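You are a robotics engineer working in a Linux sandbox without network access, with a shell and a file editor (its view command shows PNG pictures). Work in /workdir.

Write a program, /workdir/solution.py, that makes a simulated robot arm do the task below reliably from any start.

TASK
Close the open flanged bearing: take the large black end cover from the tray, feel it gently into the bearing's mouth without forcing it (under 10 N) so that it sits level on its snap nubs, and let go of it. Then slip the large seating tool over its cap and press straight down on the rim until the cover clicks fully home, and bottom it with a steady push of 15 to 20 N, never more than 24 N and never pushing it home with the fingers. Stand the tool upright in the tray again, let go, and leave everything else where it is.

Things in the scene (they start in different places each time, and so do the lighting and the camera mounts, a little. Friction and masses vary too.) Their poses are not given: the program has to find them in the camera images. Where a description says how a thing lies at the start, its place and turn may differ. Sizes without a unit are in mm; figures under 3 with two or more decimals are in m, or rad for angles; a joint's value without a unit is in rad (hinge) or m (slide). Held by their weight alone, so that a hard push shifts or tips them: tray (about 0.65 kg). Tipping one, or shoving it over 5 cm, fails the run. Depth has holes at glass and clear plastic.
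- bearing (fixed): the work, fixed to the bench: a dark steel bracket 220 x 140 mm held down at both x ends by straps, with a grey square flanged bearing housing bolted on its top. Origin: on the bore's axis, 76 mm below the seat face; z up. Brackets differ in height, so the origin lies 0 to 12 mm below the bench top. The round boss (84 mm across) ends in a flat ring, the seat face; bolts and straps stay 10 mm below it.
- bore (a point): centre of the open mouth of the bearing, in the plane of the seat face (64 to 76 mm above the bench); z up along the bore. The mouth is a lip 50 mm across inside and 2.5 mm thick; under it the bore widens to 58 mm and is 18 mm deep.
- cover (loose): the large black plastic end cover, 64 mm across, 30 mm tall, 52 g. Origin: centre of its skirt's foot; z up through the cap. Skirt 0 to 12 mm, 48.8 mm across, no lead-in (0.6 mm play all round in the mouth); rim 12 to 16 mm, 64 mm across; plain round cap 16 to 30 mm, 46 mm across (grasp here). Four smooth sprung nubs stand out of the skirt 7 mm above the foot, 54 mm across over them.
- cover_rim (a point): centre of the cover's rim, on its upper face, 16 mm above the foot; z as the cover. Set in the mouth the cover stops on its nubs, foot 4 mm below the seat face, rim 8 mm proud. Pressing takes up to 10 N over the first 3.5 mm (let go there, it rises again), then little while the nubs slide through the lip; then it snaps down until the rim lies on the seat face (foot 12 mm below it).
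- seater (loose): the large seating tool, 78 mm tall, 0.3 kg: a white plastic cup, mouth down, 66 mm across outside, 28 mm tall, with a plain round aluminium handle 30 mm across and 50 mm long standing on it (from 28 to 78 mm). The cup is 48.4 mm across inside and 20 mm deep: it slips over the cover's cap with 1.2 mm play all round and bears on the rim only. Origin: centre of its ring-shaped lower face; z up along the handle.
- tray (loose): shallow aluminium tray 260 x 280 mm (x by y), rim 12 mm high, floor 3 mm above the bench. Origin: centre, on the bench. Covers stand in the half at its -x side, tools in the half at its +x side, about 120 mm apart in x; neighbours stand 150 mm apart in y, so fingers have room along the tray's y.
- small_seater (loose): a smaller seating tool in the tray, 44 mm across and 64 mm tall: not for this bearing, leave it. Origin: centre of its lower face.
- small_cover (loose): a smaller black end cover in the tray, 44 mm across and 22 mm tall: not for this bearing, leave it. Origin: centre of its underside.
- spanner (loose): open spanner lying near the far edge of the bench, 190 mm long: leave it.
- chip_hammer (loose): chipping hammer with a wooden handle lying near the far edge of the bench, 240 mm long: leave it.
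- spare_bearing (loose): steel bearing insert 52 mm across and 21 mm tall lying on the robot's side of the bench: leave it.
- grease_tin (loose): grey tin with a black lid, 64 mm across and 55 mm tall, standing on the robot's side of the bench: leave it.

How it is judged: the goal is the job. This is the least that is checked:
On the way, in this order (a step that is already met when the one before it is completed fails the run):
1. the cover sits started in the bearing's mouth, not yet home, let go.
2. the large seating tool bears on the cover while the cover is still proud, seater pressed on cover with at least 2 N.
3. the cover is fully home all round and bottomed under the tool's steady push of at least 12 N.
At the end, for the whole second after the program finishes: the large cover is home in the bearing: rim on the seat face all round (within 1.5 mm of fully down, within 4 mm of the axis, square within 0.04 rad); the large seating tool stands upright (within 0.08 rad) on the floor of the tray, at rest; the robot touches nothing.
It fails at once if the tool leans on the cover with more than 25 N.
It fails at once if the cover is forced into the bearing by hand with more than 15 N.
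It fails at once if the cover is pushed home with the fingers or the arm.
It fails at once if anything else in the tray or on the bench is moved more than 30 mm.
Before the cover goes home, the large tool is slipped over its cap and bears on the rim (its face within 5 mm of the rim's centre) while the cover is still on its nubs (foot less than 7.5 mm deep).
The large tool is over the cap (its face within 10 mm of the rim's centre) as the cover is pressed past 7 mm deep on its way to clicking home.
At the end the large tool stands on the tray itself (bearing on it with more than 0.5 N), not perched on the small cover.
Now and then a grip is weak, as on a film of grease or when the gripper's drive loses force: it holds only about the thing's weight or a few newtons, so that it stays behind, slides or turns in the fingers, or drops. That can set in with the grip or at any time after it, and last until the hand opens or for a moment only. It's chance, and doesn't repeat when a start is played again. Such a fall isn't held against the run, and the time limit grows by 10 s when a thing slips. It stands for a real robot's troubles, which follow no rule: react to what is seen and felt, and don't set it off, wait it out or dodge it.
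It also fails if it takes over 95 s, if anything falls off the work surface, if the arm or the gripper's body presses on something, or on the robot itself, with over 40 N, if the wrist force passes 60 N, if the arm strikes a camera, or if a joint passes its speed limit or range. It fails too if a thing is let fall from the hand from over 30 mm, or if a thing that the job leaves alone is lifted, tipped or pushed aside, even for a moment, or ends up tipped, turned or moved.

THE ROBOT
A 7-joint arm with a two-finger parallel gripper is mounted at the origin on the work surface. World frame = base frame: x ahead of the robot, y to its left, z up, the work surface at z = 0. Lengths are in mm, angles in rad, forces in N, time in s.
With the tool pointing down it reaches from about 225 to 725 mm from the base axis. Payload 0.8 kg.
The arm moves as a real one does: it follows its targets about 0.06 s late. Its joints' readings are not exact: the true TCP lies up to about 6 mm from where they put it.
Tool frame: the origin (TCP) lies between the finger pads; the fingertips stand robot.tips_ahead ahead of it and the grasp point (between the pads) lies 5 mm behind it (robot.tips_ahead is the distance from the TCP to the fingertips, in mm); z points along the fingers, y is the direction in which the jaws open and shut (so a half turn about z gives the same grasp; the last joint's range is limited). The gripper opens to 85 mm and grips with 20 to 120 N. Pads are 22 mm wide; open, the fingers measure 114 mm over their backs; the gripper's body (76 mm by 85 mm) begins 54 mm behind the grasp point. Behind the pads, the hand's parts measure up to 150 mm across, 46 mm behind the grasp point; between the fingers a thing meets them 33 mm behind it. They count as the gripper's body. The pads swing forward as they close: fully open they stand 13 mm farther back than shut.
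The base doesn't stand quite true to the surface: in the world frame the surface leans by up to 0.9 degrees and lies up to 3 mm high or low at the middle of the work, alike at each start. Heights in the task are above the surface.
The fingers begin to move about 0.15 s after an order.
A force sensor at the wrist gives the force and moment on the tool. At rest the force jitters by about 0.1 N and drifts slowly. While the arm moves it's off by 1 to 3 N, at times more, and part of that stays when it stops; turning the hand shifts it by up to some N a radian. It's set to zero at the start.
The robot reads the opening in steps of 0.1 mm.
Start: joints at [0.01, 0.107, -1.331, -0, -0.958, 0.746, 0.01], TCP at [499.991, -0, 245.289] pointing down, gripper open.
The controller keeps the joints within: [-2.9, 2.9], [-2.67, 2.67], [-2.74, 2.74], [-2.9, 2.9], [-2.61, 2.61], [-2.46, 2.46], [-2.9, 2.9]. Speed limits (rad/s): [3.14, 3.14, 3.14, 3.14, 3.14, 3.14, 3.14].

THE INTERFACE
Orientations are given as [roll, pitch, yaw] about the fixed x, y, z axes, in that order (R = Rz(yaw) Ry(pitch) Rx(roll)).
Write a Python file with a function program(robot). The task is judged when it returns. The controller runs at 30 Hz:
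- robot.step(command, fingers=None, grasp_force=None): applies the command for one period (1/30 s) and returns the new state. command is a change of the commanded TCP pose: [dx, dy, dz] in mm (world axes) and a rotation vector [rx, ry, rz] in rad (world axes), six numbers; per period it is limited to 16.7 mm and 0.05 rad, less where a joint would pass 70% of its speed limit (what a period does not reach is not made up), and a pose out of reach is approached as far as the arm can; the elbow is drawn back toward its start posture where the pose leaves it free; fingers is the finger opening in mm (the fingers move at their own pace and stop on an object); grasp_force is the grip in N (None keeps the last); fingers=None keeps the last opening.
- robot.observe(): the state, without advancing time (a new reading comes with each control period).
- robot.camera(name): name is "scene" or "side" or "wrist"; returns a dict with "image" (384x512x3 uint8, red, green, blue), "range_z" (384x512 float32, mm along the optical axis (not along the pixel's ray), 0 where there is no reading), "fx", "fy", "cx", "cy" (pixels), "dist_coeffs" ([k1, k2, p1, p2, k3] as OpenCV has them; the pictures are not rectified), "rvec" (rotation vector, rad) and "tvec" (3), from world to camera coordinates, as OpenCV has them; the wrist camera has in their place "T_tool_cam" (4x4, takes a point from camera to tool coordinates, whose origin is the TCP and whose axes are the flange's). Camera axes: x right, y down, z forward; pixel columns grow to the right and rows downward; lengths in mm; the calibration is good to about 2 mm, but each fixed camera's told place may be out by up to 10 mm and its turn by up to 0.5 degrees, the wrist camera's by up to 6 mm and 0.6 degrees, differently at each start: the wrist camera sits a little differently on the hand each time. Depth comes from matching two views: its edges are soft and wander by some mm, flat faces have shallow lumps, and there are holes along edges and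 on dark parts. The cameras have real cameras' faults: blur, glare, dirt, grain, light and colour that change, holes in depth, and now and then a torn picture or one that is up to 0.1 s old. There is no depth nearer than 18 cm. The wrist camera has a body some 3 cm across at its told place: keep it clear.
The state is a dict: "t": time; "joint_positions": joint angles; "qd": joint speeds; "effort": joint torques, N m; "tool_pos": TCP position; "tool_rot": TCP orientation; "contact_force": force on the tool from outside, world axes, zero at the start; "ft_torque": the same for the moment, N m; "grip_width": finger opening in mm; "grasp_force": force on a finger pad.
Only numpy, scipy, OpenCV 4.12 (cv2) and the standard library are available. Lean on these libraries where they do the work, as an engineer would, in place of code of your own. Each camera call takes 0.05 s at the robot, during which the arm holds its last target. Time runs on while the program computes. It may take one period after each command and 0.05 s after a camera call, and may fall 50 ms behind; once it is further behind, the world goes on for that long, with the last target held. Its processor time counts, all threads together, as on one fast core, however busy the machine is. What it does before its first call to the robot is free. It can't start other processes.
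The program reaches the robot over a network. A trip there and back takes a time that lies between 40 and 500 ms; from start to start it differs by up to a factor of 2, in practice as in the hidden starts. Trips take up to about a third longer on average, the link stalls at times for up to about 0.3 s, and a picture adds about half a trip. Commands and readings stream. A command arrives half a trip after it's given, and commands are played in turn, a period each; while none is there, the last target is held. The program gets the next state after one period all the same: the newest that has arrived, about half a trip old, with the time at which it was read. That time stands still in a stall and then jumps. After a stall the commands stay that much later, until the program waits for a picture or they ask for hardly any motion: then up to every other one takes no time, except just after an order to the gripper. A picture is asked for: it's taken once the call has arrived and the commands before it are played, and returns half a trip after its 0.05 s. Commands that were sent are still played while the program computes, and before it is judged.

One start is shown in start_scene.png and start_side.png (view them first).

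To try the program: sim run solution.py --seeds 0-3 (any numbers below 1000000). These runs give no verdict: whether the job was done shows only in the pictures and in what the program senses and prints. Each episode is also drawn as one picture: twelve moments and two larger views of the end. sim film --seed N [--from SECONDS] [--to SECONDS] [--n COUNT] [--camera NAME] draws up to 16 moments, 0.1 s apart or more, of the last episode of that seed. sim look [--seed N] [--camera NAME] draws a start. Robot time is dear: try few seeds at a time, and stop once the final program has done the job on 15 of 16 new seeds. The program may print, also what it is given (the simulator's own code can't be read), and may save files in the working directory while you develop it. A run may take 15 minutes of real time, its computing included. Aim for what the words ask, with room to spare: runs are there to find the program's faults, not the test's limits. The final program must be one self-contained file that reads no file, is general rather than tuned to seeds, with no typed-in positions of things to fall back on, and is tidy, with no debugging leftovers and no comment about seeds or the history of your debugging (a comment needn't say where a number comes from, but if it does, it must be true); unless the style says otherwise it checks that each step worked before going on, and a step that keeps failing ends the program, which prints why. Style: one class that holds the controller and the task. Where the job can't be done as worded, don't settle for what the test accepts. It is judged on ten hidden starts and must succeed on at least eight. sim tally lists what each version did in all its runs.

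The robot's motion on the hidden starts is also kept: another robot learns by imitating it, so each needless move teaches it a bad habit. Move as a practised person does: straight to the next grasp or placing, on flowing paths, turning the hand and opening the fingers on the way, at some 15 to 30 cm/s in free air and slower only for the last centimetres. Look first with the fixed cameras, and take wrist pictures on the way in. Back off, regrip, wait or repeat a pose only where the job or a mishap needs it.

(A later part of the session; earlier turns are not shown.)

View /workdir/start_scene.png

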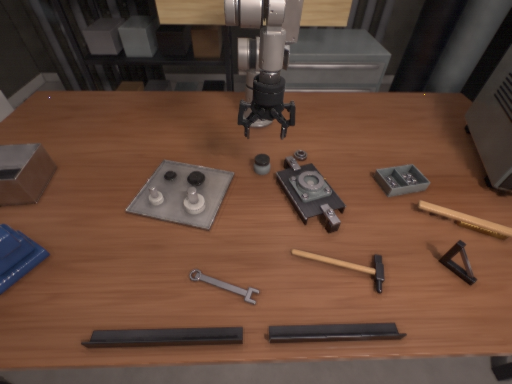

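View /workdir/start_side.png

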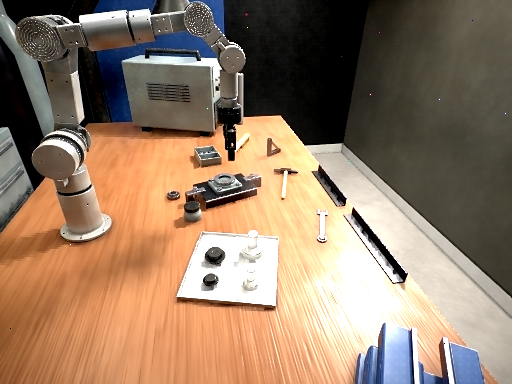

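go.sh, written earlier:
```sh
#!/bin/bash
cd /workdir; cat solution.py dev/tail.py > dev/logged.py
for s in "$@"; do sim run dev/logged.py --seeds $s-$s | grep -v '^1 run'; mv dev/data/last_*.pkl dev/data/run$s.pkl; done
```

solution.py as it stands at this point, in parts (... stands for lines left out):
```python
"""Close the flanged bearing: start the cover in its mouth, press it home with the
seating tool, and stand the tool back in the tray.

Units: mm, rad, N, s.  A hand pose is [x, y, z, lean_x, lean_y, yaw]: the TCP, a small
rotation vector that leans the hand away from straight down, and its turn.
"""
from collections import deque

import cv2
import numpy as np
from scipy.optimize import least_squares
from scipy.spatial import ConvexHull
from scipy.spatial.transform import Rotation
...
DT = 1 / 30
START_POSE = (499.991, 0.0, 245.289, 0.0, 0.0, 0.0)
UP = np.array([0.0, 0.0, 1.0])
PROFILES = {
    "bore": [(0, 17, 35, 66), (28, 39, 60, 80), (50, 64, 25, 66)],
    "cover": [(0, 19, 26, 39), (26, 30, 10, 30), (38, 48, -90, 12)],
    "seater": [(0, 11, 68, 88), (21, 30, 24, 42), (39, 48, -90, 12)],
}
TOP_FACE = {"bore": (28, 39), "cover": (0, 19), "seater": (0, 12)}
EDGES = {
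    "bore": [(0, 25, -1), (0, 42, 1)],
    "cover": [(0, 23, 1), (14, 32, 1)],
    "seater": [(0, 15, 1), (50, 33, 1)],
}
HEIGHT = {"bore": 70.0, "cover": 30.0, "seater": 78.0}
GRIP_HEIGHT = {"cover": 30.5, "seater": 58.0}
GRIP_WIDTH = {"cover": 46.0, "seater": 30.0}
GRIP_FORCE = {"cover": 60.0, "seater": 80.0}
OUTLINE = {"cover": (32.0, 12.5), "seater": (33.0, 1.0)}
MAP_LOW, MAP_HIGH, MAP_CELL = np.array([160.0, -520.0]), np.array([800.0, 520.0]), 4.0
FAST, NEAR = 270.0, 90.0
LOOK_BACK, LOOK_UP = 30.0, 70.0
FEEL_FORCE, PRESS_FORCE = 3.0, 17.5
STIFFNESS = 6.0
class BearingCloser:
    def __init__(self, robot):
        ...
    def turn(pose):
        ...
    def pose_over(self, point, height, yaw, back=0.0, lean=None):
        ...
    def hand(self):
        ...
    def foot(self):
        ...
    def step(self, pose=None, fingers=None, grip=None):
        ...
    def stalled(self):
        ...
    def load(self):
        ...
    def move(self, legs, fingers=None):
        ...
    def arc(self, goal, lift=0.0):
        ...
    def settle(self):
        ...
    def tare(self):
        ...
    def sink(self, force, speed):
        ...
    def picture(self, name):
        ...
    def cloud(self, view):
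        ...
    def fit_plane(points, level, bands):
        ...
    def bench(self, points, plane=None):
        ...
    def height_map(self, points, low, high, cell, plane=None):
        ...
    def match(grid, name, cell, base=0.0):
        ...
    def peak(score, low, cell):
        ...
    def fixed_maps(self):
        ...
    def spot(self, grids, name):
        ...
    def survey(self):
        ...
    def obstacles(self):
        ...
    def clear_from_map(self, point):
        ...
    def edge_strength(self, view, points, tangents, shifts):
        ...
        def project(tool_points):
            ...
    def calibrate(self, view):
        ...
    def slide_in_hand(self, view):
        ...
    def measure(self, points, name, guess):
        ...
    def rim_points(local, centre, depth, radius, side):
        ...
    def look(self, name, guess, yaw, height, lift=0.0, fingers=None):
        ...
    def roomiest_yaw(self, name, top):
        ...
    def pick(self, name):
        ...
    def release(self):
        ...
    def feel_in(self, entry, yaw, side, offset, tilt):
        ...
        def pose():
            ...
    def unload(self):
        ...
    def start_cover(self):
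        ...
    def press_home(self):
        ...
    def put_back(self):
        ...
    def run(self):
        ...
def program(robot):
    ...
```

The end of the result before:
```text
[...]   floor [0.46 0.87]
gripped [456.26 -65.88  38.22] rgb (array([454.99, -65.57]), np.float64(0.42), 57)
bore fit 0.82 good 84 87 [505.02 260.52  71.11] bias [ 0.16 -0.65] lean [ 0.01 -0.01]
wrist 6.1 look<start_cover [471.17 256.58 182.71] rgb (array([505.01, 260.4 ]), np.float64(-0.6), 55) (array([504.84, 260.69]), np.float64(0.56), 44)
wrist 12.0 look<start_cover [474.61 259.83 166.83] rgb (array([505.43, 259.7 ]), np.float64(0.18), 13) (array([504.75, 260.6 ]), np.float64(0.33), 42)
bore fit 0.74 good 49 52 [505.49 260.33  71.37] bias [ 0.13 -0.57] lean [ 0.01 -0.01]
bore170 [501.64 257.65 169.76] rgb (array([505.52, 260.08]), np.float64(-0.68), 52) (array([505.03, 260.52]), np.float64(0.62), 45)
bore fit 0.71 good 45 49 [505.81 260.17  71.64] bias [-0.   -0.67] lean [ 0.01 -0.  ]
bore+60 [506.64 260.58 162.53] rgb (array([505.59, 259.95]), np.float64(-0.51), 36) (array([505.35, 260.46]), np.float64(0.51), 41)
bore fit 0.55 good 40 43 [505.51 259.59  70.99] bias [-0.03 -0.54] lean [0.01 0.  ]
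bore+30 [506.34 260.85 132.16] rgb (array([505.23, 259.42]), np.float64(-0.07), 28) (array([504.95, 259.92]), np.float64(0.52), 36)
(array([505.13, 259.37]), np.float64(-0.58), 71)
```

```bash
cd /workdir; cat > solution.py <<'EOF'
"""Close the flanged bearing: start the cover in its mouth, press it home with the
seating tool, and stand the tool back in the tray.

Units: mm, rad, N, s.  A hand pose is [x, y, z, lean_x, lean_y, yaw]: the TCP, a small
rotation vector that leans the hand away from straight down, and its turn.
A thing's place is the centre of its top face.
"""
from collections import deque, namedtuple

import cv2
import numpy as np
from scipy.optimize import least_squares
from scipy.spatial import ConvexHull
from scipy.spatial.transform import Rotation

cv2.setNumThreads(1)

DT = 1 / 30
START_POSE = (499.991, 0.0, 245.289, 0.0, 0.0, 0.0)
UP = np.array([0.0, 0.0, 1.0])
FAST, LIFT, NEAR, LANDING = 270.0, 160.0, 90.0, 45.0     # mm/s
LOOK_BACK, LOOK_UP = 30.0, 70.0     # where a wrist picture is taken, from the pose it leads to
FEEL_FORCE, PRESS_FORCE = 3.0, 17.5
ARM_STIFFNESS = 4.0                 # N/mm, vertical
TRIES = 5
MAP_LOW, MAP_HIGH, MAP_CELL = np.array([160.0, -520.0]), np.array([800.0, 520.0]), 4.0

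# profile: rings (inner radius, outer radius, lowest, highest) that it shows in a height map
# face:    radii between which its top is flat
# edges:   round edges of flat faces (depth below the top, radius, +1 outer or -1 inner)
# outline: arcs seen when it is held (radius, height over its foot, from angle, to angle)
# hang, width, grip: TCP height over its foot, its width at the pads, and the grip force
Shape = namedtuple("Shape", "height profile face edges outline hang width grip", defaults=[None] * 4)
SHAPES = {
    "bore": Shape(67.0, [(0, 17, 35, 66), (28, 39, 60, 80), (50, 64, 25, 66)], (28, 39),
                  [(0, 25, -1), (0, 42, 1)]),
    "cover": Shape(30.0, [(0, 19, 26, 39), (26, 30, 10, 28), (38, 48, -90, 12)], (0, 19),
                   [(0, 23, 1), (14, 32, 1)],
                   [(31.6, 12, -0.95, 0.95), (22.6, 30, 2.4, 3.9)], 30.0, 46.0, 60.0),
    "seater": Shape(78.0, [(0, 11, 68, 88), (21, 30, 24, 42), (39, 48, -90, 12)], (0, 12),
                    [(0, 15, 1), (50, 33, 1)],
                    [(33, 0, -0.8, 0.8), (32, 28, -1.1, 1.1), (14.5, 78, 2.0, 4.3)], 58.0, 30.0, 80.0),
}
FLOOR = 3.0                         # the tray's floor over the bench
SKIRT_RADIUS, CAP_HEIGHT = 24.4, 14.0
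CAP_ON_NUBS, CAP_HOME = 26.0, 18.0  # top of the cap over the seat face


class BearingCloser:
    def __init__(self, robot):
        self.robot = robot
        self.state = robot.observe()
        self.pose = np.array(START_POSE)            # commanded
        self.recent = deque([self.state] * 2, maxlen=6)
        self.zero = np.zeros(3)                     # wrist force with nothing touched
        self.rays = {}
        self.pad_views = []
        self.camera_shift = np.zeros(3)
        self.camera_drift = None
        self.plane = self.lean = self.relief = None
        self.place = {}
        self.tray_spot = {}
        self.held = self.in_hand = self.lost_at = self.bearing_yaw = None
        self.cover_started = self.cover_home = self.tool_back = False

    # ------------------------------------------------------------------ motion

    @staticmethod
    def turn(pose):
        return Rotation.from_rotvec([*pose[3:5], 0]) * Rotation.from_euler("z", pose[5])

    def pose_over(self, point, height, yaw, back=0.0, lean=None):
        pose = np.r_[point, self.lean if lean is None else lean, yaw]
        pose[:3] += self.turn(pose).apply([-back, 0, height])
        return pose

    def pose_placing(self, point, yaw, lean=None):
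        """The hand pose that brings the held thing's foot to a point."""
        return self.pose_over(point, self.in_hand[2], yaw, self.in_hand[0], lean)

    def hand(self):
        return Rotation.from_euler("xyz", self.state["tool_rot"]), np.array(self.state["tool_pos"])

    def foot(self):
        rotation, tcp = self.hand()
        return tcp + rotation.apply(self.in_hand)

    def force(self):
        return self.state["contact_force"] - self.zero

    def tare(self):
        self.zero = np.mean([state["contact_force"] for state in self.recent], axis=0)

    def stalled(self):
        return self.recent[-1]["t"] <= self.recent[-2]["t"]

    def step(self, pose=None, fingers=None, grip=None):
        """One control period.  Notices when the fingers close on a thing's absence."""
        pose = self.pose if pose is None else np.array(pose, float)
        spin = (self.turn(pose) * self.turn(self.pose).inv()).as_rotvec()
        self.state = self.robot.step([*(pose[:3] - self.pose[:3]), *spin], fingers, grip)
        self.recent.append(self.state)
        self.pose = pose
        if self.held and self.state["grip_width"] < SHAPES[self.held].width - 7:
            self.lost_at = self.foot()
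            if np.linalg.norm(self.lost_at[:2] - self.place[self.held][:2]) > 20:
                self.place[self.held] = None
            self.held = None

    def move(self, legs, fingers=None, guard=np.inf):
        """Flow through (pose, speed) legs.  False if the load is lost or pushes up with guard N."""
        poses, times = [self.pose], [0.0]
        for pose, speed in legs:
            change = pose - poses[-1]
            times.append(times[-1] + max(np.linalg.norm(change[:3]) / speed,
                                         np.linalg.norm(change[3:]) / 1.2, 1e-3))
            poses.append(pose)
        kernel = np.convolve(np.ones(7), np.ones(7)) / 49    # rounds corners, damps the arm's sway
        ticks = DT * np.arange(2 - len(kernel), np.ceil(times[-1] / DT) + len(kernel))
        path = np.stack([np.convolve(np.interp(ticks, times, column), kernel, "valid")
                         for column in np.transpose(poses)], axis=1)
        carried = self.held
        for pose in path:
            stride = pose - self.pose
            self.step(pose, fingers)
            if self.held != carried:
                for share in np.linspace(0.85, 0, 7):
                    self.step(self.pose + share * stride)
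                return False
            if stride[2] < 0 and min(s["contact_force"][2] for s in list(self.recent)[-2:]) > self.zero[2] + guard:
                self.step(np.r_[self.pose[:2], self.state["tool_pos"][2], self.pose[3:]])
                return False
        return True

    def arc(self, goal, lift=0.0):
        """Legs to a pose: straight up by lift, then the shortest way over what stands between."""
        below = {None: 35.0, "cover": 50.0, "seater": 90.0}[self.held]
        start = self.pose + np.r_[lift * UP, 0, 0, 0]
        shares = np.linspace(0, 1, 25)
        track = start + shares[:, None] * (goal - start)
        xy, height = self.relief
        near = np.linalg.norm(track[:, None, :2] - xy, axis=2) < 70
        track[:, 2] = np.maximum(track[:, 2], self.bench(track) + (near * height).max(axis=1, initial=0) + below)
        corners = sorted(ConvexHull(np.vstack([np.c_[shares, track[:, 2]], [0.5, -1000]])).vertices)[:-1]
        return [(start, LIFT)] + [(track[i], FAST) for i in corners] + [(goal, FAST)]

    def settle(self):
        for count in range(30):
            self.step()
            sway = np.ptp([state["tool_pos"] for state in list(self.recent)[-4:]], axis=0).max()
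            arrived = np.linalg.norm(self.state["tool_pos"] - self.pose[:3]) < 2
            if count >= 3 and sway < 0.5 and arrived and not self.stalled():
                return

    # ------------------------------------------------------------------ depth

    def picture(self, name):
        view = dict(self.robot.camera(name))
        self.state = self.robot.observe()
        if name not in self.rays:
            matrix = np.array([[view["fx"], 0, view["cx"]], [0, view["fy"], view["cy"]], [0, 0, 1]])
            rows, cols = np.indices(view["range_z"].shape, dtype=np.float32)
            flat = cv2.undistortPoints(np.dstack([cols, rows]).reshape(-1, 1, 2), matrix,
                                       np.asarray(view["dist_coeffs"], float))
            self.rays[name] = np.c_[flat[:, 0], np.ones(len(flat), np.float32)]
        view.update(rays=self.rays[name], hand=self.hand(), opening=self.state["grip_width"])
        return view

    def cloud(self, view):
        """A view's depth as world points over the work area."""
        depth = view["range_z"].ravel()
        points = view["rays"][depth > 0] * depth[depth > 0, None]
        if "rvec" in view:
            points = (points - view["tvec"]) @ Rotation.from_rotvec(view["rvec"]).as_matrix()
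        else:
            (rotation, tcp), mount = view["hand"], np.asarray(view["T_tool_cam"])
            points = points @ mount[:3, :3].T + mount[:3, 3] + self.camera_shift
            points[:, 1] += (self.camera_drift or 0.0) * points[:, 2]
            points = points @ rotation.as_matrix().T + tcp
        x, y = points[:, 0], points[:, 1]
        return points[(x > MAP_LOW[0]) & (x < MAP_HIGH[0]) & (y > MAP_LOW[1]) & (y < MAP_HIGH[1])]

    @staticmethod
    def fit_plane(points, level, bands):
        """z = a x + b y + c through the points near a level, in ever narrower bands."""
        points = points[::max(1, len(points) // 4000)]
        terms = np.c_[points[:, :2], np.ones(len(points))]
        plane = np.array([0.0, 0.0, level])
        for band in bands:
            close = abs(points[:, 2] - terms @ plane) < band
            if close.sum() >= 20:
                plane = np.linalg.lstsq(terms[close], points[close, 2], rcond=None)[0]
        return plane

    def bench(self, points, plane=None):
        plane = self.plane if plane is None else plane
        return points[..., :2] @ plane[:2] + plane[2]

    def height_map(self, points, low, high, cell, plane=None):
        shape = np.ceil((high - low) / cell).astype(int)
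        row, col = np.floor((points[:, :2] - low) / cell).astype(int).T
        height = (points[:, 2] - self.bench(points, plane)).astype(np.float32)
        keep = (row >= 0) & (row < shape[0]) & (col >= 0) & (col < shape[1]) & (height < 185)
        grid = np.full(shape.prod(), -99, np.float32)
        np.maximum.at(grid, (row * shape[1] + col)[keep], height[keep])
        return grid.reshape(shape)

    @staticmethod
    def match(grid, name, cell, base=0.0):
        """How well (0 to 1) a thing standing base higher than in the tray fits at each cell."""
        seen = (grid > -99).astype(np.float32)
        score = 1.0
        for inner, outer, low, high in SHAPES[name].profile:
            span = cell * np.arange(-int(outer / cell), int(outer / cell) + 1)
            radius = np.hypot(*np.meshgrid(span, span))
            ring = ((radius >= inner) & (radius <= outer)).astype(np.float32)
            fits = seen * ((grid > base + low) & (grid < base + high))
            fitting, visible = (cv2.filter2D(cells, -1, ring / ring.sum(), borderType=cv2.BORDER_CONSTANT)
                                for cells in (fits, seen))
            score = score * (fitting + 0.01) / (visible + 0.06)
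        return cv2.GaussianBlur(score, (0, 0), 3 / cell)

    def peak(self, name, score, low, cell, base=0.0):
        xy = low + (np.array(np.unravel_index(score.argmax(), score.shape)) + 0.5) * cell
        return np.r_[xy, self.bench(xy) + FLOOR + base + SHAPES[name].height]

    def fixed_maps(self):
        grids, planes = [], []
        for name in ("scene", "side"):
            points = self.cloud(self.picture(name))
            planes.append(self.fit_plane(points, 0.0, (25, 10, 5, 3)))
            grids.append(self.height_map(points, MAP_LOW, MAP_HIGH, MAP_CELL, planes[-1]))
        return grids, planes

    def spot_from_afar(self, grids, name):
        score = np.mean([cv2.dilate(self.match(grid, name, MAP_CELL), np.ones((3, 3))) for grid in grids], axis=0)
        score = cv2.GaussianBlur(score, (0, 0), 1)
        return self.peak(name, score, MAP_LOW, MAP_CELL) if score.max() > 0.25 else None

    def spot_from_above(self, points, name, around, reach, bases):
        low = around[:2] - reach
        grid = self.height_map(points, low, low + 2 * reach, 2.0)
        score, base = max(((self.match(grid, name, 2.0, base), base) for base in bases),
                          key=lambda pair: pair[0].max())
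        return self.peak(name, score, low, 2.0, base) if score.max() > 0.3 else None

    @staticmethod
    def edge_points(local, centre, depth, radius, side):
        """The last point of a flat face, in each direction, before one of its round edges."""
        offset = local[abs(local[:, 2] + depth) < 1.5, :2] - centre
        beyond = side * (np.linalg.norm(offset, axis=1) - radius)
        offset, beyond = offset[abs(beyond) < 4], beyond[abs(beyond) < 4]
        sector = np.floor(np.arctan2(offset[:, 1], offset[:, 0]) * 24 / np.pi)
        order = np.argsort(-beyond)
        return centre + offset[order[np.unique(sector[order], return_index=True)[1]]]

    def measure(self, points, name, guess):
        """A thing's exact place and lean from a wrist cloud, or None."""
        shape = SHAPES[name]
        base = guess[2] - self.bench(guess) - FLOOR - shape.height if shape.hang else 0.0
        top = self.spot_from_above(points, name, guess, 90, [base])
        if top is None:
            return None
        radius = np.linalg.norm(points[:, :2] - top[:2], axis=1)
        face = points[(radius >= shape.face[0]) & (radius < shape.face[1])]
        if len(face) < 100:
            return None
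        plane = self.fit_plane(face, np.median(face[:, 2]), (4, 2, 1))
        top[2] = self.bench(top, plane)
        lean = np.array([plane[1], -plane[0]])
        if np.linalg.norm(lean - self.lean) < 0.045:
            lean = self.lean
        frame = Rotation.from_rotvec([*lean, 0])
        local = (points[radius < 55] - top) @ frame.as_matrix()
        centre = np.zeros(2)
        for _ in range(2):
            rings = [self.edge_points(local, centre, *edge) for edge in shape.edges]
            edge, which = np.vstack(rings), np.repeat([0, 1], [len(ring) for ring in rings])
            radii = np.array([radius for _, radius, _ in shape.edges])
            fit = least_squares(lambda x: np.r_[np.linalg.norm(edge - x[:2], axis=1) - (radii + x[2:])[which], x[2:]],
                                np.r_[centre, 0, 0], loss="cauchy", f_scale=0.3)
            centre = fit.x[:2]
        self.note(name, "good", np.sum(abs(fit.fun) < 0.6), len(edge), top + frame.apply([*centre, 0]), fit.x[2:], (np.array([plane[1], -plane[0]]) - self.lean) * 57.3)
        if np.sum(abs(fit.fun) < 0.6) < max(30, 0.6 * len(edge)):
            return None
        return top + frame.apply([*centre, 0]), lean

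    def note(self, *a):
        pass

    # ------------------------------------------------------------------ outlines in wrist pictures

    @staticmethod
    def edge_strength(view, curves):
        """How sharp the picture is across curves [candidate, curve, point, xyz in tool axes]."""
        if "gradient" not in view:
            tone = np.sqrt(cv2.GaussianBlur(cv2.medianBlur(view["image"], 3).astype(np.float32), (0, 0), 1) + 4)
            view["gradient"] = [cv2.Sobel(tone, -1, *order) for order in ((1, 0), (0, 1))]
        mount = np.asarray(view["T_tool_cam"], np.float32)
        seen = (curves.astype(np.float32).reshape(-1, 3) - mount[:3, 3]) @ mount[:3, :3]
        u = (seen[:, 0] / seen[:, 2] * np.float32(view["fx"]) + np.float32(view["cx"])).reshape(curves.shape[:3])
        v = (seen[:, 1] / seen[:, 2] * np.float32(view["fy"]) + np.float32(view["cy"])).reshape(curves.shape[:3])
        du, dv = (np.gradient(part, axis=2).reshape(len(curves), -1, 1) for part in (u, v))
        gu, gv = (cv2.remap(part, u.reshape(len(curves), -1), v.reshape(len(curves), -1), cv2.INTER_LINEAR)
                  for part in view["gradient"])
        across = (gu * dv - gv * du) / np.hypot(du, dv)
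        return np.einsum("ijk,ijk->ij", across, across).__pow__(0.25).mean(axis=1)

    def fit_outline(self, views, curves_for, low, high, counts):
        """The parameters between low and high whose curves lie best on the pictures' edges."""
        for _ in range(2):
            grid = np.stack(np.meshgrid(*map(np.linspace, low, high, counts)), axis=-1).reshape(-1, len(low))
            curves = curves_for(grid)
            strength = sum(self.edge_strength(view, curves) for view in views)
            best = grid[strength.argmax()]
            cell = np.subtract(high, low) / np.subtract(counts, 1)
            low, high, counts = best - 1.2 * cell, best + 1.2 * cell, [11] * len(low)
        self.note("outline", best, strength.max())
        return best

    def calibrate_by_pads(self, view):
        """Find where the wrist camera really sits from the open fingers' pads in its pictures."""
        self.pad_views.append(view)
        tip, half, inner = self.robot.tips_ahead - 13, 10.3, view["opening"] / 2
        outer = inner + 8
        lines = [((half, inner + 1.5, tip), (half, outer - 1, tip)),
                 ((half - 4, inner, tip), (4 - half, inner, tip)),
                 ((-half, inner, tip - 4), (-half, inner, tip - 26)),
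                 ((half, outer, tip - 2), (half, outer, tip - 10))]
        pads = np.array([np.linspace(*line, 7) * [1, side, 1] for line in lines for side in (-1, 1)])
        self.camera_shift = self.fit_outline(self.pad_views, lambda shifts: pads - shifts[:, None, None],
                                             [-8] * 3, [8] * 3, [17] * 3)

    def outline(self, name):
        """A held thing's visible arcs about its foot, in tool axes."""
        arcs = []
        for radius, level, first, last in SHAPES[name].outline:
            angle = np.linspace(first, last, 24)
            arcs.append(np.c_[radius * np.cos(angle), radius * np.sin(angle), np.full(24, -level)])
        return np.array(arcs)

    def calibrate_by_cover(self, top):
        """Find how far the wrist camera aims sideways: the cover, measured from afar, is now near."""
        view = self.picture("wrist")
        rotation, tcp = view["hand"]
        expected = rotation.inv().apply(top - tcp) + SHAPES["cover"].height * UP
        curves = self.outline("cover") + expected - self.camera_shift
        miss = self.fit_outline([view], lambda shifts: curves + shifts[:, None, None], [-3] * 3, [3] * 3, [13] * 3)
        self.camera_drift = float(np.clip(miss[1], -2, 2)) / (LOOK_UP - 10)

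    def shifted_in_hand(self, view):
        """Whether the held thing has slid along the pads or swung between them."""
        arcs = self.outline(self.held) + self.in_hand

        def curves_for(grid):
            ahead, slide, swing = grid.T[..., None, None]
            x, y, z = np.moveaxis(arcs, -1, 0)
            return np.stack(np.broadcast_arrays(x * np.cos(swing) + z * np.sin(swing) + ahead, y,
                                                z * np.cos(swing) - x * np.sin(swing) + slide), -1) - self.camera_shift

        reach = SHAPES[self.held].height - self.in_hand[2] + 12
        ahead, slide, swing = self.fit_outline([view], curves_for, [-2, -8, -0.3], [2, reach, 0.3], [5, 25, 25])
        return False

    # ------------------------------------------------------------------ finding things

    def survey(self):
        """Find the bench, everything that stands on it, and the three things of the job."""
        grids, planes = self.fixed_maps()
        view = self.picture("wrist")
        self.pad_views = []
        self.calibrate_by_pads(view)
        points = self.cloud(view)
        planes.append(self.fit_plane(points, 0.0, (25, 8, 4, 2)))
        slope, middle = np.mean(planes, axis=0)[:2], points.mean(axis=0)
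        self.plane = np.r_[slope, self.bench(middle, planes[-1]) - slope @ middle[:2]]
        self.lean = np.array([slope[1], -slope[0]])
        relief = cv2.medianBlur(np.maximum(*grids), 3)
        cells = np.argwhere((relief > 14) & (relief < 100))
        self.relief = MAP_LOW + (cells + 0.5) * MAP_CELL, relief[tuple(cells.T)]
        places = {name: self.spot_from_afar(grids, name) for name in SHAPES}
        missing = [name for name, place in places.items() if place is None]
        if missing:
            return f"the fixed cameras do not show the {missing[0]}"
        self.place = places
        for name in ("cover", "seater"):
            self.mark(places[name], present=False)
        self.mark(places["seater"])
        return None

    def mark(self, top, present=True):
        """Enter a thing in the map of obstacles, or take it out."""
        xy, height = self.relief
        if present:
            angle = np.linspace(0, 2 * np.pi, 12, endpoint=False)
            ring = top[:2] + 22 * np.c_[np.cos(angle), np.sin(angle)]
            self.relief = np.vstack([xy, ring]), np.r_[height, np.full(12, top[2] - self.bench(top))]
        else:
            other = np.linalg.norm(xy - top[:2], axis=1) > 50
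            self.relief = xy[other], height[other]

    def look(self, name, guess, yaw, lift=0.0, fingers=None):
        """Go to see a thing with the wrist camera.  Returns its place and lean, and the view."""
        height = LOOK_UP + (self.in_hand[2] if self.held else 0.0)
        if not self.move(self.arc(self.pose_over(guess, height, yaw, LOOK_BACK), lift), fingers):
            return None, None
        self.settle()
        self.tare()
        for _ in range(3):
            view = self.picture("wrist")
            if len(self.pad_views) < 2 and view["opening"] > 84:
                self.calibrate_by_pads(view)
            found = self.measure(self.cloud(view), name, guess)
            if found:
                break
        return found, view

    def search(self, name):
        """Look for a thing that is not where it was: from above, then with the fixed cameras."""
        around = np.r_[self.lost_at[:2], self.bench(self.lost_at)]
        self.move(self.arc(self.pose_over(around, 250 if name == "seater" else 200, self.pose[5], LOOK_BACK), 15), 85)
        self.settle()
        place = self.spot_from_above(self.cloud(self.picture("wrist")), name, around, 180, np.arange(0, 90, 6))
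        return place if place is not None else self.spot_from_afar(self.fixed_maps()[0], name)

    def locate(self, name):
        """Bring the open hand over a thing, turned to grasp it.  Returns its place and lean."""
        if self.place[name] is None:
            self.place[name] = self.search(name)
        guess = self.place[name]
        if guess is None:
            return None
        opening = SHAPES[name].width + 18 if len(self.pad_views) > 1 else 85
        lift = 20.0 if np.linalg.norm(self.pose[:3] - guess) < 45 else 0.0
        found, _ = self.look(name, guess, self.roomiest_yaw(name, guess), lift, opening)
        self.place[name], self.lost_at = found[0] if found else None, guess
        return found

    # ------------------------------------------------------------------ handling

    def roomiest_yaw(self, name, top):
        """The turn of the hand nearest to the present one that keeps it clear of the neighbours."""
        shape, (xy, height) = SHAPES[name], self.relief
        tips = top[2] - self.bench(top) - shape.height + shape.hang - self.robot.tips_ahead
        distance = np.linalg.norm(xy - top[:2], axis=1)
        keep = (distance > 40) & (distance < 130) & (height > tips - 6)
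        offset, above = xy[keep] - top[:2], height[keep] - tips
        half_long = np.interp(above, [15, 50], [shape.width / 2 + 24, 72])
        half_wide = np.interp(above, [20, 65], [13, 40])

        def merit(yaw):
            wide, long = abs(offset @ Rotation.from_euler("z", yaw).as_matrix()[:2, :2]).T
            gap = np.hypot(np.maximum(wide - half_wide, 0), np.maximum(long - half_long, 0))
            return gap.min(initial=20) - 0.05 * np.sum(gap == 0) - 8 * abs(yaw - self.pose[5])

        return max(np.linspace(-1.5, 1.5, 31), key=merit)

    def grasp(self, name, top, lean):
        shape, yaw = SHAPES[name], self.pose[5]
        opening = shape.width + 18
        self.move([(self.pose_over(top, 22, yaw, lean=lean), FAST),
                   (self.pose_over(top, shape.hang - shape.height, yaw, lean=lean), NEAR)], opening)
        if name == "cover" and self.camera_drift is None:
            self.settle()
            self.calibrate_by_cover(top)
        for width in np.linspace(opening - 3, shape.width - 12, 12):
            self.step(fingers=width, grip=shape.grip)
        for _ in range(30):
            self.step()
            still = np.ptp([state["grip_width"] for state in list(self.recent)[-3:]]) < 0.2
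            if still and self.state["grip_width"] < shape.width + 5 and not self.stalled():
                break
        if not shape.width - 5 < self.state["grip_width"] < shape.width + 1:
            self.open(name)
            return False
        rotation, tcp = self.hand()
        self.held, self.in_hand = name, rotation.inv().apply(top - tcp) * [1, 0, 1] + shape.height * UP
        self.note("in hand", self.in_hand, self.state["grip_width"])
        self.tray_spot.setdefault(name, (top - shape.height * UP, yaw))
        self.mark(top, present=False) if self.over_tray(name) else None
        return True

    def over_tray(self, name):
        return np.linalg.norm(self.foot()[:2] - self.place["bore"][:2]) > 130

    def open(self, name):
        self.held = None
        for _ in range(30):
            self.step(fingers=SHAPES[name].width + 18)
            if self.state["grip_width"] > SHAPES[name].width + 5:
                return

    def let_go(self):
        """Open the fingers on a thing that is borne from below."""
        name = self.held
        self.place[name] = self.lost_at = self.foot() + SHAPES[name].height * UP
        self.open(name)

    def yielding(self, aim, down, speed, side_push=(0.0, 0.0)):
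        """The foot's next target: it sinks until touched, then rests with a force of down N.

        The arm works off any lasting position error with ever more force, so in contact
        the target is set from where the foot is, not from the last target.
        """
        if self.stalled():
            return aim
        foot, force, aim = self.foot(), self.force(), aim.copy()
        if force[2] < 1.0:
            aim[2] = max(aim[2] - speed * DT, min(aim[2], foot[2] - 1.0 - 0.2 * speed))
        else:
            aim[2] += 0.6 * (foot[2] + 0.2 * (force[2] - down) - aim[2])
        if np.linalg.norm(force) > 1.0:
            aim[:2] += 0.35 * (foot[:2] + 0.6 * (force[:2] + side_push) - aim[:2])
        return aim

    def feel_in(self, entry, yaw, tilt, offset, travel):
        """Feel the held thing's foot into, or over, a round mate.  Returns the depth reached.

        Tilted, the foot's low side passes the mate's edge first and then guides the rest.  It
        starts offset along the hand's x axis so that the low side is clear, and is drawn the
        other way if it catches.
        """
        ahead = np.array([np.cos(yaw), np.sin(yaw), 0])
        tipping, dip = np.cross(UP, ahead)[:2], SKIRT_RADIUS * tilt
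        aim = entry + offset * ahead + (dip + 2.5) * UP
        start = self.pose_placing(aim, yaw, self.lean + tilt * tipping)
        over = start + np.r_[min(8.0, self.pose[2] - start[2]) * UP, 0, 0, 0]
        if not self.move([(over, FAST), (start, LANDING)], guard=5.0):
            return -np.inf
        righted, caught, resting = 0.0 if tilt else 1.0, 0, 0
        for _ in range(210):
            depth, load = entry[2] - self.foot()[2], self.force()[2]
            entered = depth > dip + 0.5
            caught += not entered and load > 1.0
            if entered or caught > 40 or righted:
                righted = min(1.0, righted + DT / 0.55)
            push = -1.5 * np.sign(offset) * ahead[:2] * (caught > 0 and not righted)
            aim = self.yielding(aim, FEEL_FORCE, 14.0 if entered and depth < travel - 4 else 4.5, push)
            if entered and not caught and righted < 0.5:
                aim -= offset * ahead * DT / 0.275
            self.step(self.pose_placing(aim, yaw, self.lean + tilt * tipping * np.cos(righted * np.pi / 2) ** 2))
            resting = resting + 1 if righted == 1 and load > 1.5 else 0
            if resting >= 6 or depth > travel + 4 or not self.held:
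                break
        self.note("feel", depth, caught, self.foot() - entry, self.force())
        return depth

    def set_down(self):
        """Stand the held thing on its spot in the tray.  False if it is lost on the way."""
        name = self.held
        spot, yaw = self.tray_spot[name]
        legs = self.arc(self.pose_placing(spot + 32 * UP, yaw), 25)
        self.move(legs + [(self.pose_placing(spot + 3 * UP, yaw), LANDING)], guard=6.0)
        aim = self.pose[:3] - self.pose_placing(np.zeros(3), yaw)[:3]
        for _ in range(240):
            if not self.held:
                return False
            if min(state["contact_force"][2] for state in list(self.recent)[-3:]) > self.zero[2] + 1.5:
                break
            if self.foot()[2] < spot[2] - 5:
                break
            aim = self.yielding(aim, FEEL_FORCE, 8.0)
            self.step(self.pose_placing(aim, yaw))
        self.note("down", self.foot() - spot)
        self.let_go()
        return True

    def press(self):
        """Press straight down until the force has stood in its band.  False if the tool gives way."""
        seat, pending, steady = self.place["bore"], deque([0.0], maxlen=7), 0
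        for _ in range(240):
            load, sink = self.force()[2], 0.0
            if not self.stalled():
                to_go = (PRESS_FORCE - load) / ARM_STIFFNESS - sum(pending)
                sink = float(np.clip(0.35 * to_go, -0.6, 8.0 * DT))
                pending.append(sink)
                steady = steady + 1 if abs(load - PRESS_FORCE) < 2 else 0
            self.step(self.pose - np.r_[sink * UP, 0, 0, 0])
            if not self.held or self.foot()[2] < seat[2] + CAP_HOME - CAP_HEIGHT - 5:
                return False
            if steady > 24:
                return True
        return False

    # ------------------------------------------------------------------ the job
    # Each step returns None when it has worked, and otherwise what went wrong.

    def cover_in_mouth(self, top, lean):
        offset = top - self.place["bore"]
        self.note("seated", offset)
        return (np.linalg.norm(offset[:2]) < 3 and CAP_HOME - 2 < offset[2] < CAP_ON_NUBS + 1.5
                and np.linalg.norm(lean - self.lean) < 0.045)

    def start_cover(self):
        found = self.locate("cover")
        if not found:
            return "the cover is not to be seen standing anywhere"
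        if self.bearing_yaw is None or not self.cover_in_mouth(*found):
            if not self.grasp("cover", *found):
                return "the fingers did not close on the cover's cap"
            yaw = self.pose[5]
            found, view = self.look("bore", self.place["bore"], yaw, lift=20)
            if not self.held:
                return "the cover slipped out of the fingers"
            if not found or self.shifted_in_hand(view):
                self.set_down()
                return "the cover moved in the fingers" if found else "the bearing's mouth is not to be seen"
            self.place["bore"], self.bearing_yaw = found[0], yaw
            for tilt, offset in ((0.05, -0.6), (0.08, -2.5)):
                if self.feel_in(found[0], yaw, tilt, offset, 4.0) > 2.3 or not self.held:
                    break
            if not self.held:
                return "the cover slipped out of the fingers"
            self.let_go()
            found = self.locate("cover")
            if not found or not self.cover_in_mouth(*found):
                return "the cover does not sit level in the mouth"
        self.mark(found[0])
        self.cover_started, self.bearing_yaw = True, self.pose[5]
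        return None

    def take_seater(self):
        found = self.locate("seater")
        if not found:
            return "the seating tool is not to be seen standing anywhere"
        return None if self.grasp("seater", *found) else "the fingers did not close on the tool's handle"

    def press_home(self):
        trouble = self.take_seater()
        if trouble:
            return trouble
        cap, yaw = self.place["cover"], self.bearing_yaw
        offset = self.foot() - cap
        if np.linalg.norm(offset[:2]) < 4 and offset[2] < -CAP_HEIGHT / 2:
            self.zero = self.zero - self.weight * UP
        else:
            unladen = self.zero[2]
            if not self.move(self.arc(self.pose_placing(cap + 32 * UP, yaw), 20)):
                return "the tool slipped out of the fingers"
            self.settle()
            self.tare()
            self.weight = unladen - self.zero[2]
            if self.held and self.shifted_in_hand(self.picture("wrist")):
                self.set_down()
                return "the tool moved in the fingers"
            for tilt, offset in ((0.0, 0.0), (0.07, 2.0)):
                if not self.held:
                    return "the tool slipped out of the fingers"
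                if self.feel_in(cap, yaw, tilt, offset, CAP_HEIGHT) > CAP_HEIGHT / 2:
                    break
            else:
                self.cover_started = False
                if self.held:
                    self.set_down()
                return "the tool did not go over the cap"
        pressed = self.press()
        self.note("pressed", self.foot() - self.place["bore"], self.force())
        if not pressed or self.foot()[2] > self.place["bore"][2] + CAP_HOME - CAP_HEIGHT + 2.5:
            if self.held:
                self.let_go()
            return "the cover did not bottom" if pressed else "the tool gave way in the fingers"
        self.cover_home = True
        return None

    def return_seater(self):
        if not self.held:
            trouble = self.take_seater()
            if trouble:
                return trouble
        if not self.set_down():
            return "the tool slipped out of the fingers"
        found, _ = self.look("seater", self.place["seater"], self.pose[5], lift=40)
        self.place["seater"] = found[0] if found else None
        if not found:
            return "the tool does not stand upright in the tray"
        self.tool_back = True
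        return None

    def next_step(self):
        if not self.place:
            return self.survey
        if not self.cover_started:
            return self.start_cover
        if not self.cover_home:
            return self.press_home
        return None if self.tool_back else self.return_seater

    def run(self):
        failures = {}
        while step := self.next_step():
            trouble = step()
            if trouble:
                print(f"{step.__name__}: {trouble}")
                failures[step] = failures.get(step, 0) + 1
                if failures[step] >= TRIES:
                    print(f"stopped: {step.__name__} failed {TRIES} times")
                    return
        print("done: the cover is home and the tool stands in the tray")


def program(robot):
    BearingCloser(robot).run()
EOF
sed -i 's/    #HOOK/    spy.c.note=lambda *a: print("   %.1f"%spy.c.state["t"],*[np.round(x,2) if not isinstance(x,str) else x for x in a])\n    #HOOK/' dev/tail.py
dev/go.sh 0 5;  python3 dev/plot.py dev/data/run0.pkl 6.8 10.9
```

View /workdir/pics/tmp2.png

```text
seed 0: ran (31.04 s, 0.27 s of it while the program computed)
  peaks (forces smoothed over 0.04 s; joint_speed as a share of its limit): {'wrist_N': 13.88, 'joint_speed': 0.24}
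  printed:
       0.4 outline [ 2.76 -3.24  2.72] 3.04
       2.1 outline [ 3.   -3.24  3.  ] 6.12
       2.1 cover good 97 96 [456.82 -66.41  37.37] [-0.44 -0.45] [ 0.27 -0.4 ]
       3.3 outline [-2.62  0.88  3.24] 3.61
       3.9 in hand [-0.97  0.   30.61] 43.49
       6.2 bore good 77 82 [505.21 258.78  71.16] [ 0.15 -0.68] [ 0.55 -0.17]
       6.2 outline [-0.24  0.5   0.05] 3.25
       9.6 feel 4.35 0 [-0.63  0.24 -4.35] [ 0.13 -0.54  2.34]
       11.1 cover good 96 96 [504.82 258.84  96.82] [-0.31 -0.42] [0.62 0.1 ]
       11.1 seated [-0.39  0.06 25.66]
       13.4 seater good 60 76 [ 554.26 -135.95   86.13] [-0.81 -0.91] [ 0.32 -0.52]
       15.1 in hand [-0.7   0.   58.73] 28.23
       17.6 outline [ 2.96 -3.42 -0.04] 2.52
       20.7 feel 13.69 0 [  0.17   0.03 -13.72] [ 0.03 -0.08  2.15]
       23.8 pressed [0.7  0.84 4.42] [-3.23 -1.66 16.99]
       27.7 down [0.41 0.16 0.06]
       29.6 seater good 73 84 [ 554.84 -136.52   86.11] [-0.87 -0.96] [ 0.35 -0.62]
    done: the cover is home and the tool stands in the tray
seed 0 drawn, picture: /workdir/pics/film_11_0.png
seed 5: ran (49.9 s, 0.43 s of it while the program computed)
  peaks (forces smoothed over 0.04 s; joint_speed as a share of its limit): {'wrist_N': 14.34, 'joint_speed': 0.37}
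  printed:
       0.7 outline [-4.76 -2.76 -1.48] 2.65
       2.4 outline [-4.76 -2.76 -1.48] 5.21
       2.4 cover good 94 96 [490.75 119.76  36.97] [-0.23 -0.3 ] [ 0.04 -0.21]
       3.6 outline [-1.38  0.12  1.38] 3.16
       4.3 in hand [-0.87  0.   30.51] 43.71
       7.1 bore good 83 86 [ 660.04 -291.44   71.26] [ 0.25 -0.33] [-0.33 -0.37]
       7.1 outline [ 1.48 -0.5  -0.03] 2.93
       11.4 feel 0.75 66 [ 4.02 -0.28 -0.79] [0.06 0.19 2.19]
       15.2 feel 0.82 64 [ 4.34  0.03 -0.78] [-0.35  0.13  2.78]
       17.0 cover good 80 91 [ 654.42 -292.22   95.95] [-0.18 -0.24] [  1.17 -14.94]
       17.0 seated [-5.62 -0.79 24.69]
    start_cover: the cover does not sit level in the mouth
       17.8 cover good 83 90 [ 653.86 -292.16   95.6 ] [-0.1  -0.07] [  1.02 -14.59]
       17.8 seated [-6.17 -0.73 24.34]
       19.2 in hand [ 0.12  0.   30.36] 43.71
       20.5 bore good 74 72 [ 659.24 -291.7    70.19] [ 0.21 -0.25] [-0.38 -0.24]
       20.5 outline [-0.24 -0.63  0.14] 2.71
       24.1 feel -2.42 64 [ 5.65 -0.54  2.4 ] [-0.33 -0.13  2.67]
       27.9 feel 2.34 28 [-0.56  0.43 -2.39] [-0.31 -0.04  1.93]
       29.6 cover good 97 96 [ 659.12 -291.46   95.99] [-0.17 -0.29] [-0.77 -0.19]
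       29.6 seated [-0.12  0.24 25.79]
       31.8 seater good 85 89 [597.67  97.23  85.69] [-0.72 -0.92] [-0.16  0.11]
       33.4 in hand [-0.78  0.   58.53] 28.34
       36.3 outline [ 1.76 -0.24 -0.03] 2.7
       39.7 feel 14.48 0 [  0.36  -0.03 -14.46] [-0.66 -0.03  2.11]
       43.1 pressed [ 0.77 -0.3   4.03] [-4.28  2.31 16.56]
       46.6 down [0.92 0.08 0.04]
       48.5 seater good 83 90 [598.12  96.72  85.85] [-0.66 -0.82] [ 0.26 -0.3 ]
    done: the cover is home and the tool stands in the tray
seed 5 drawn, picture: /workdir/pics/film_12_5.png
```

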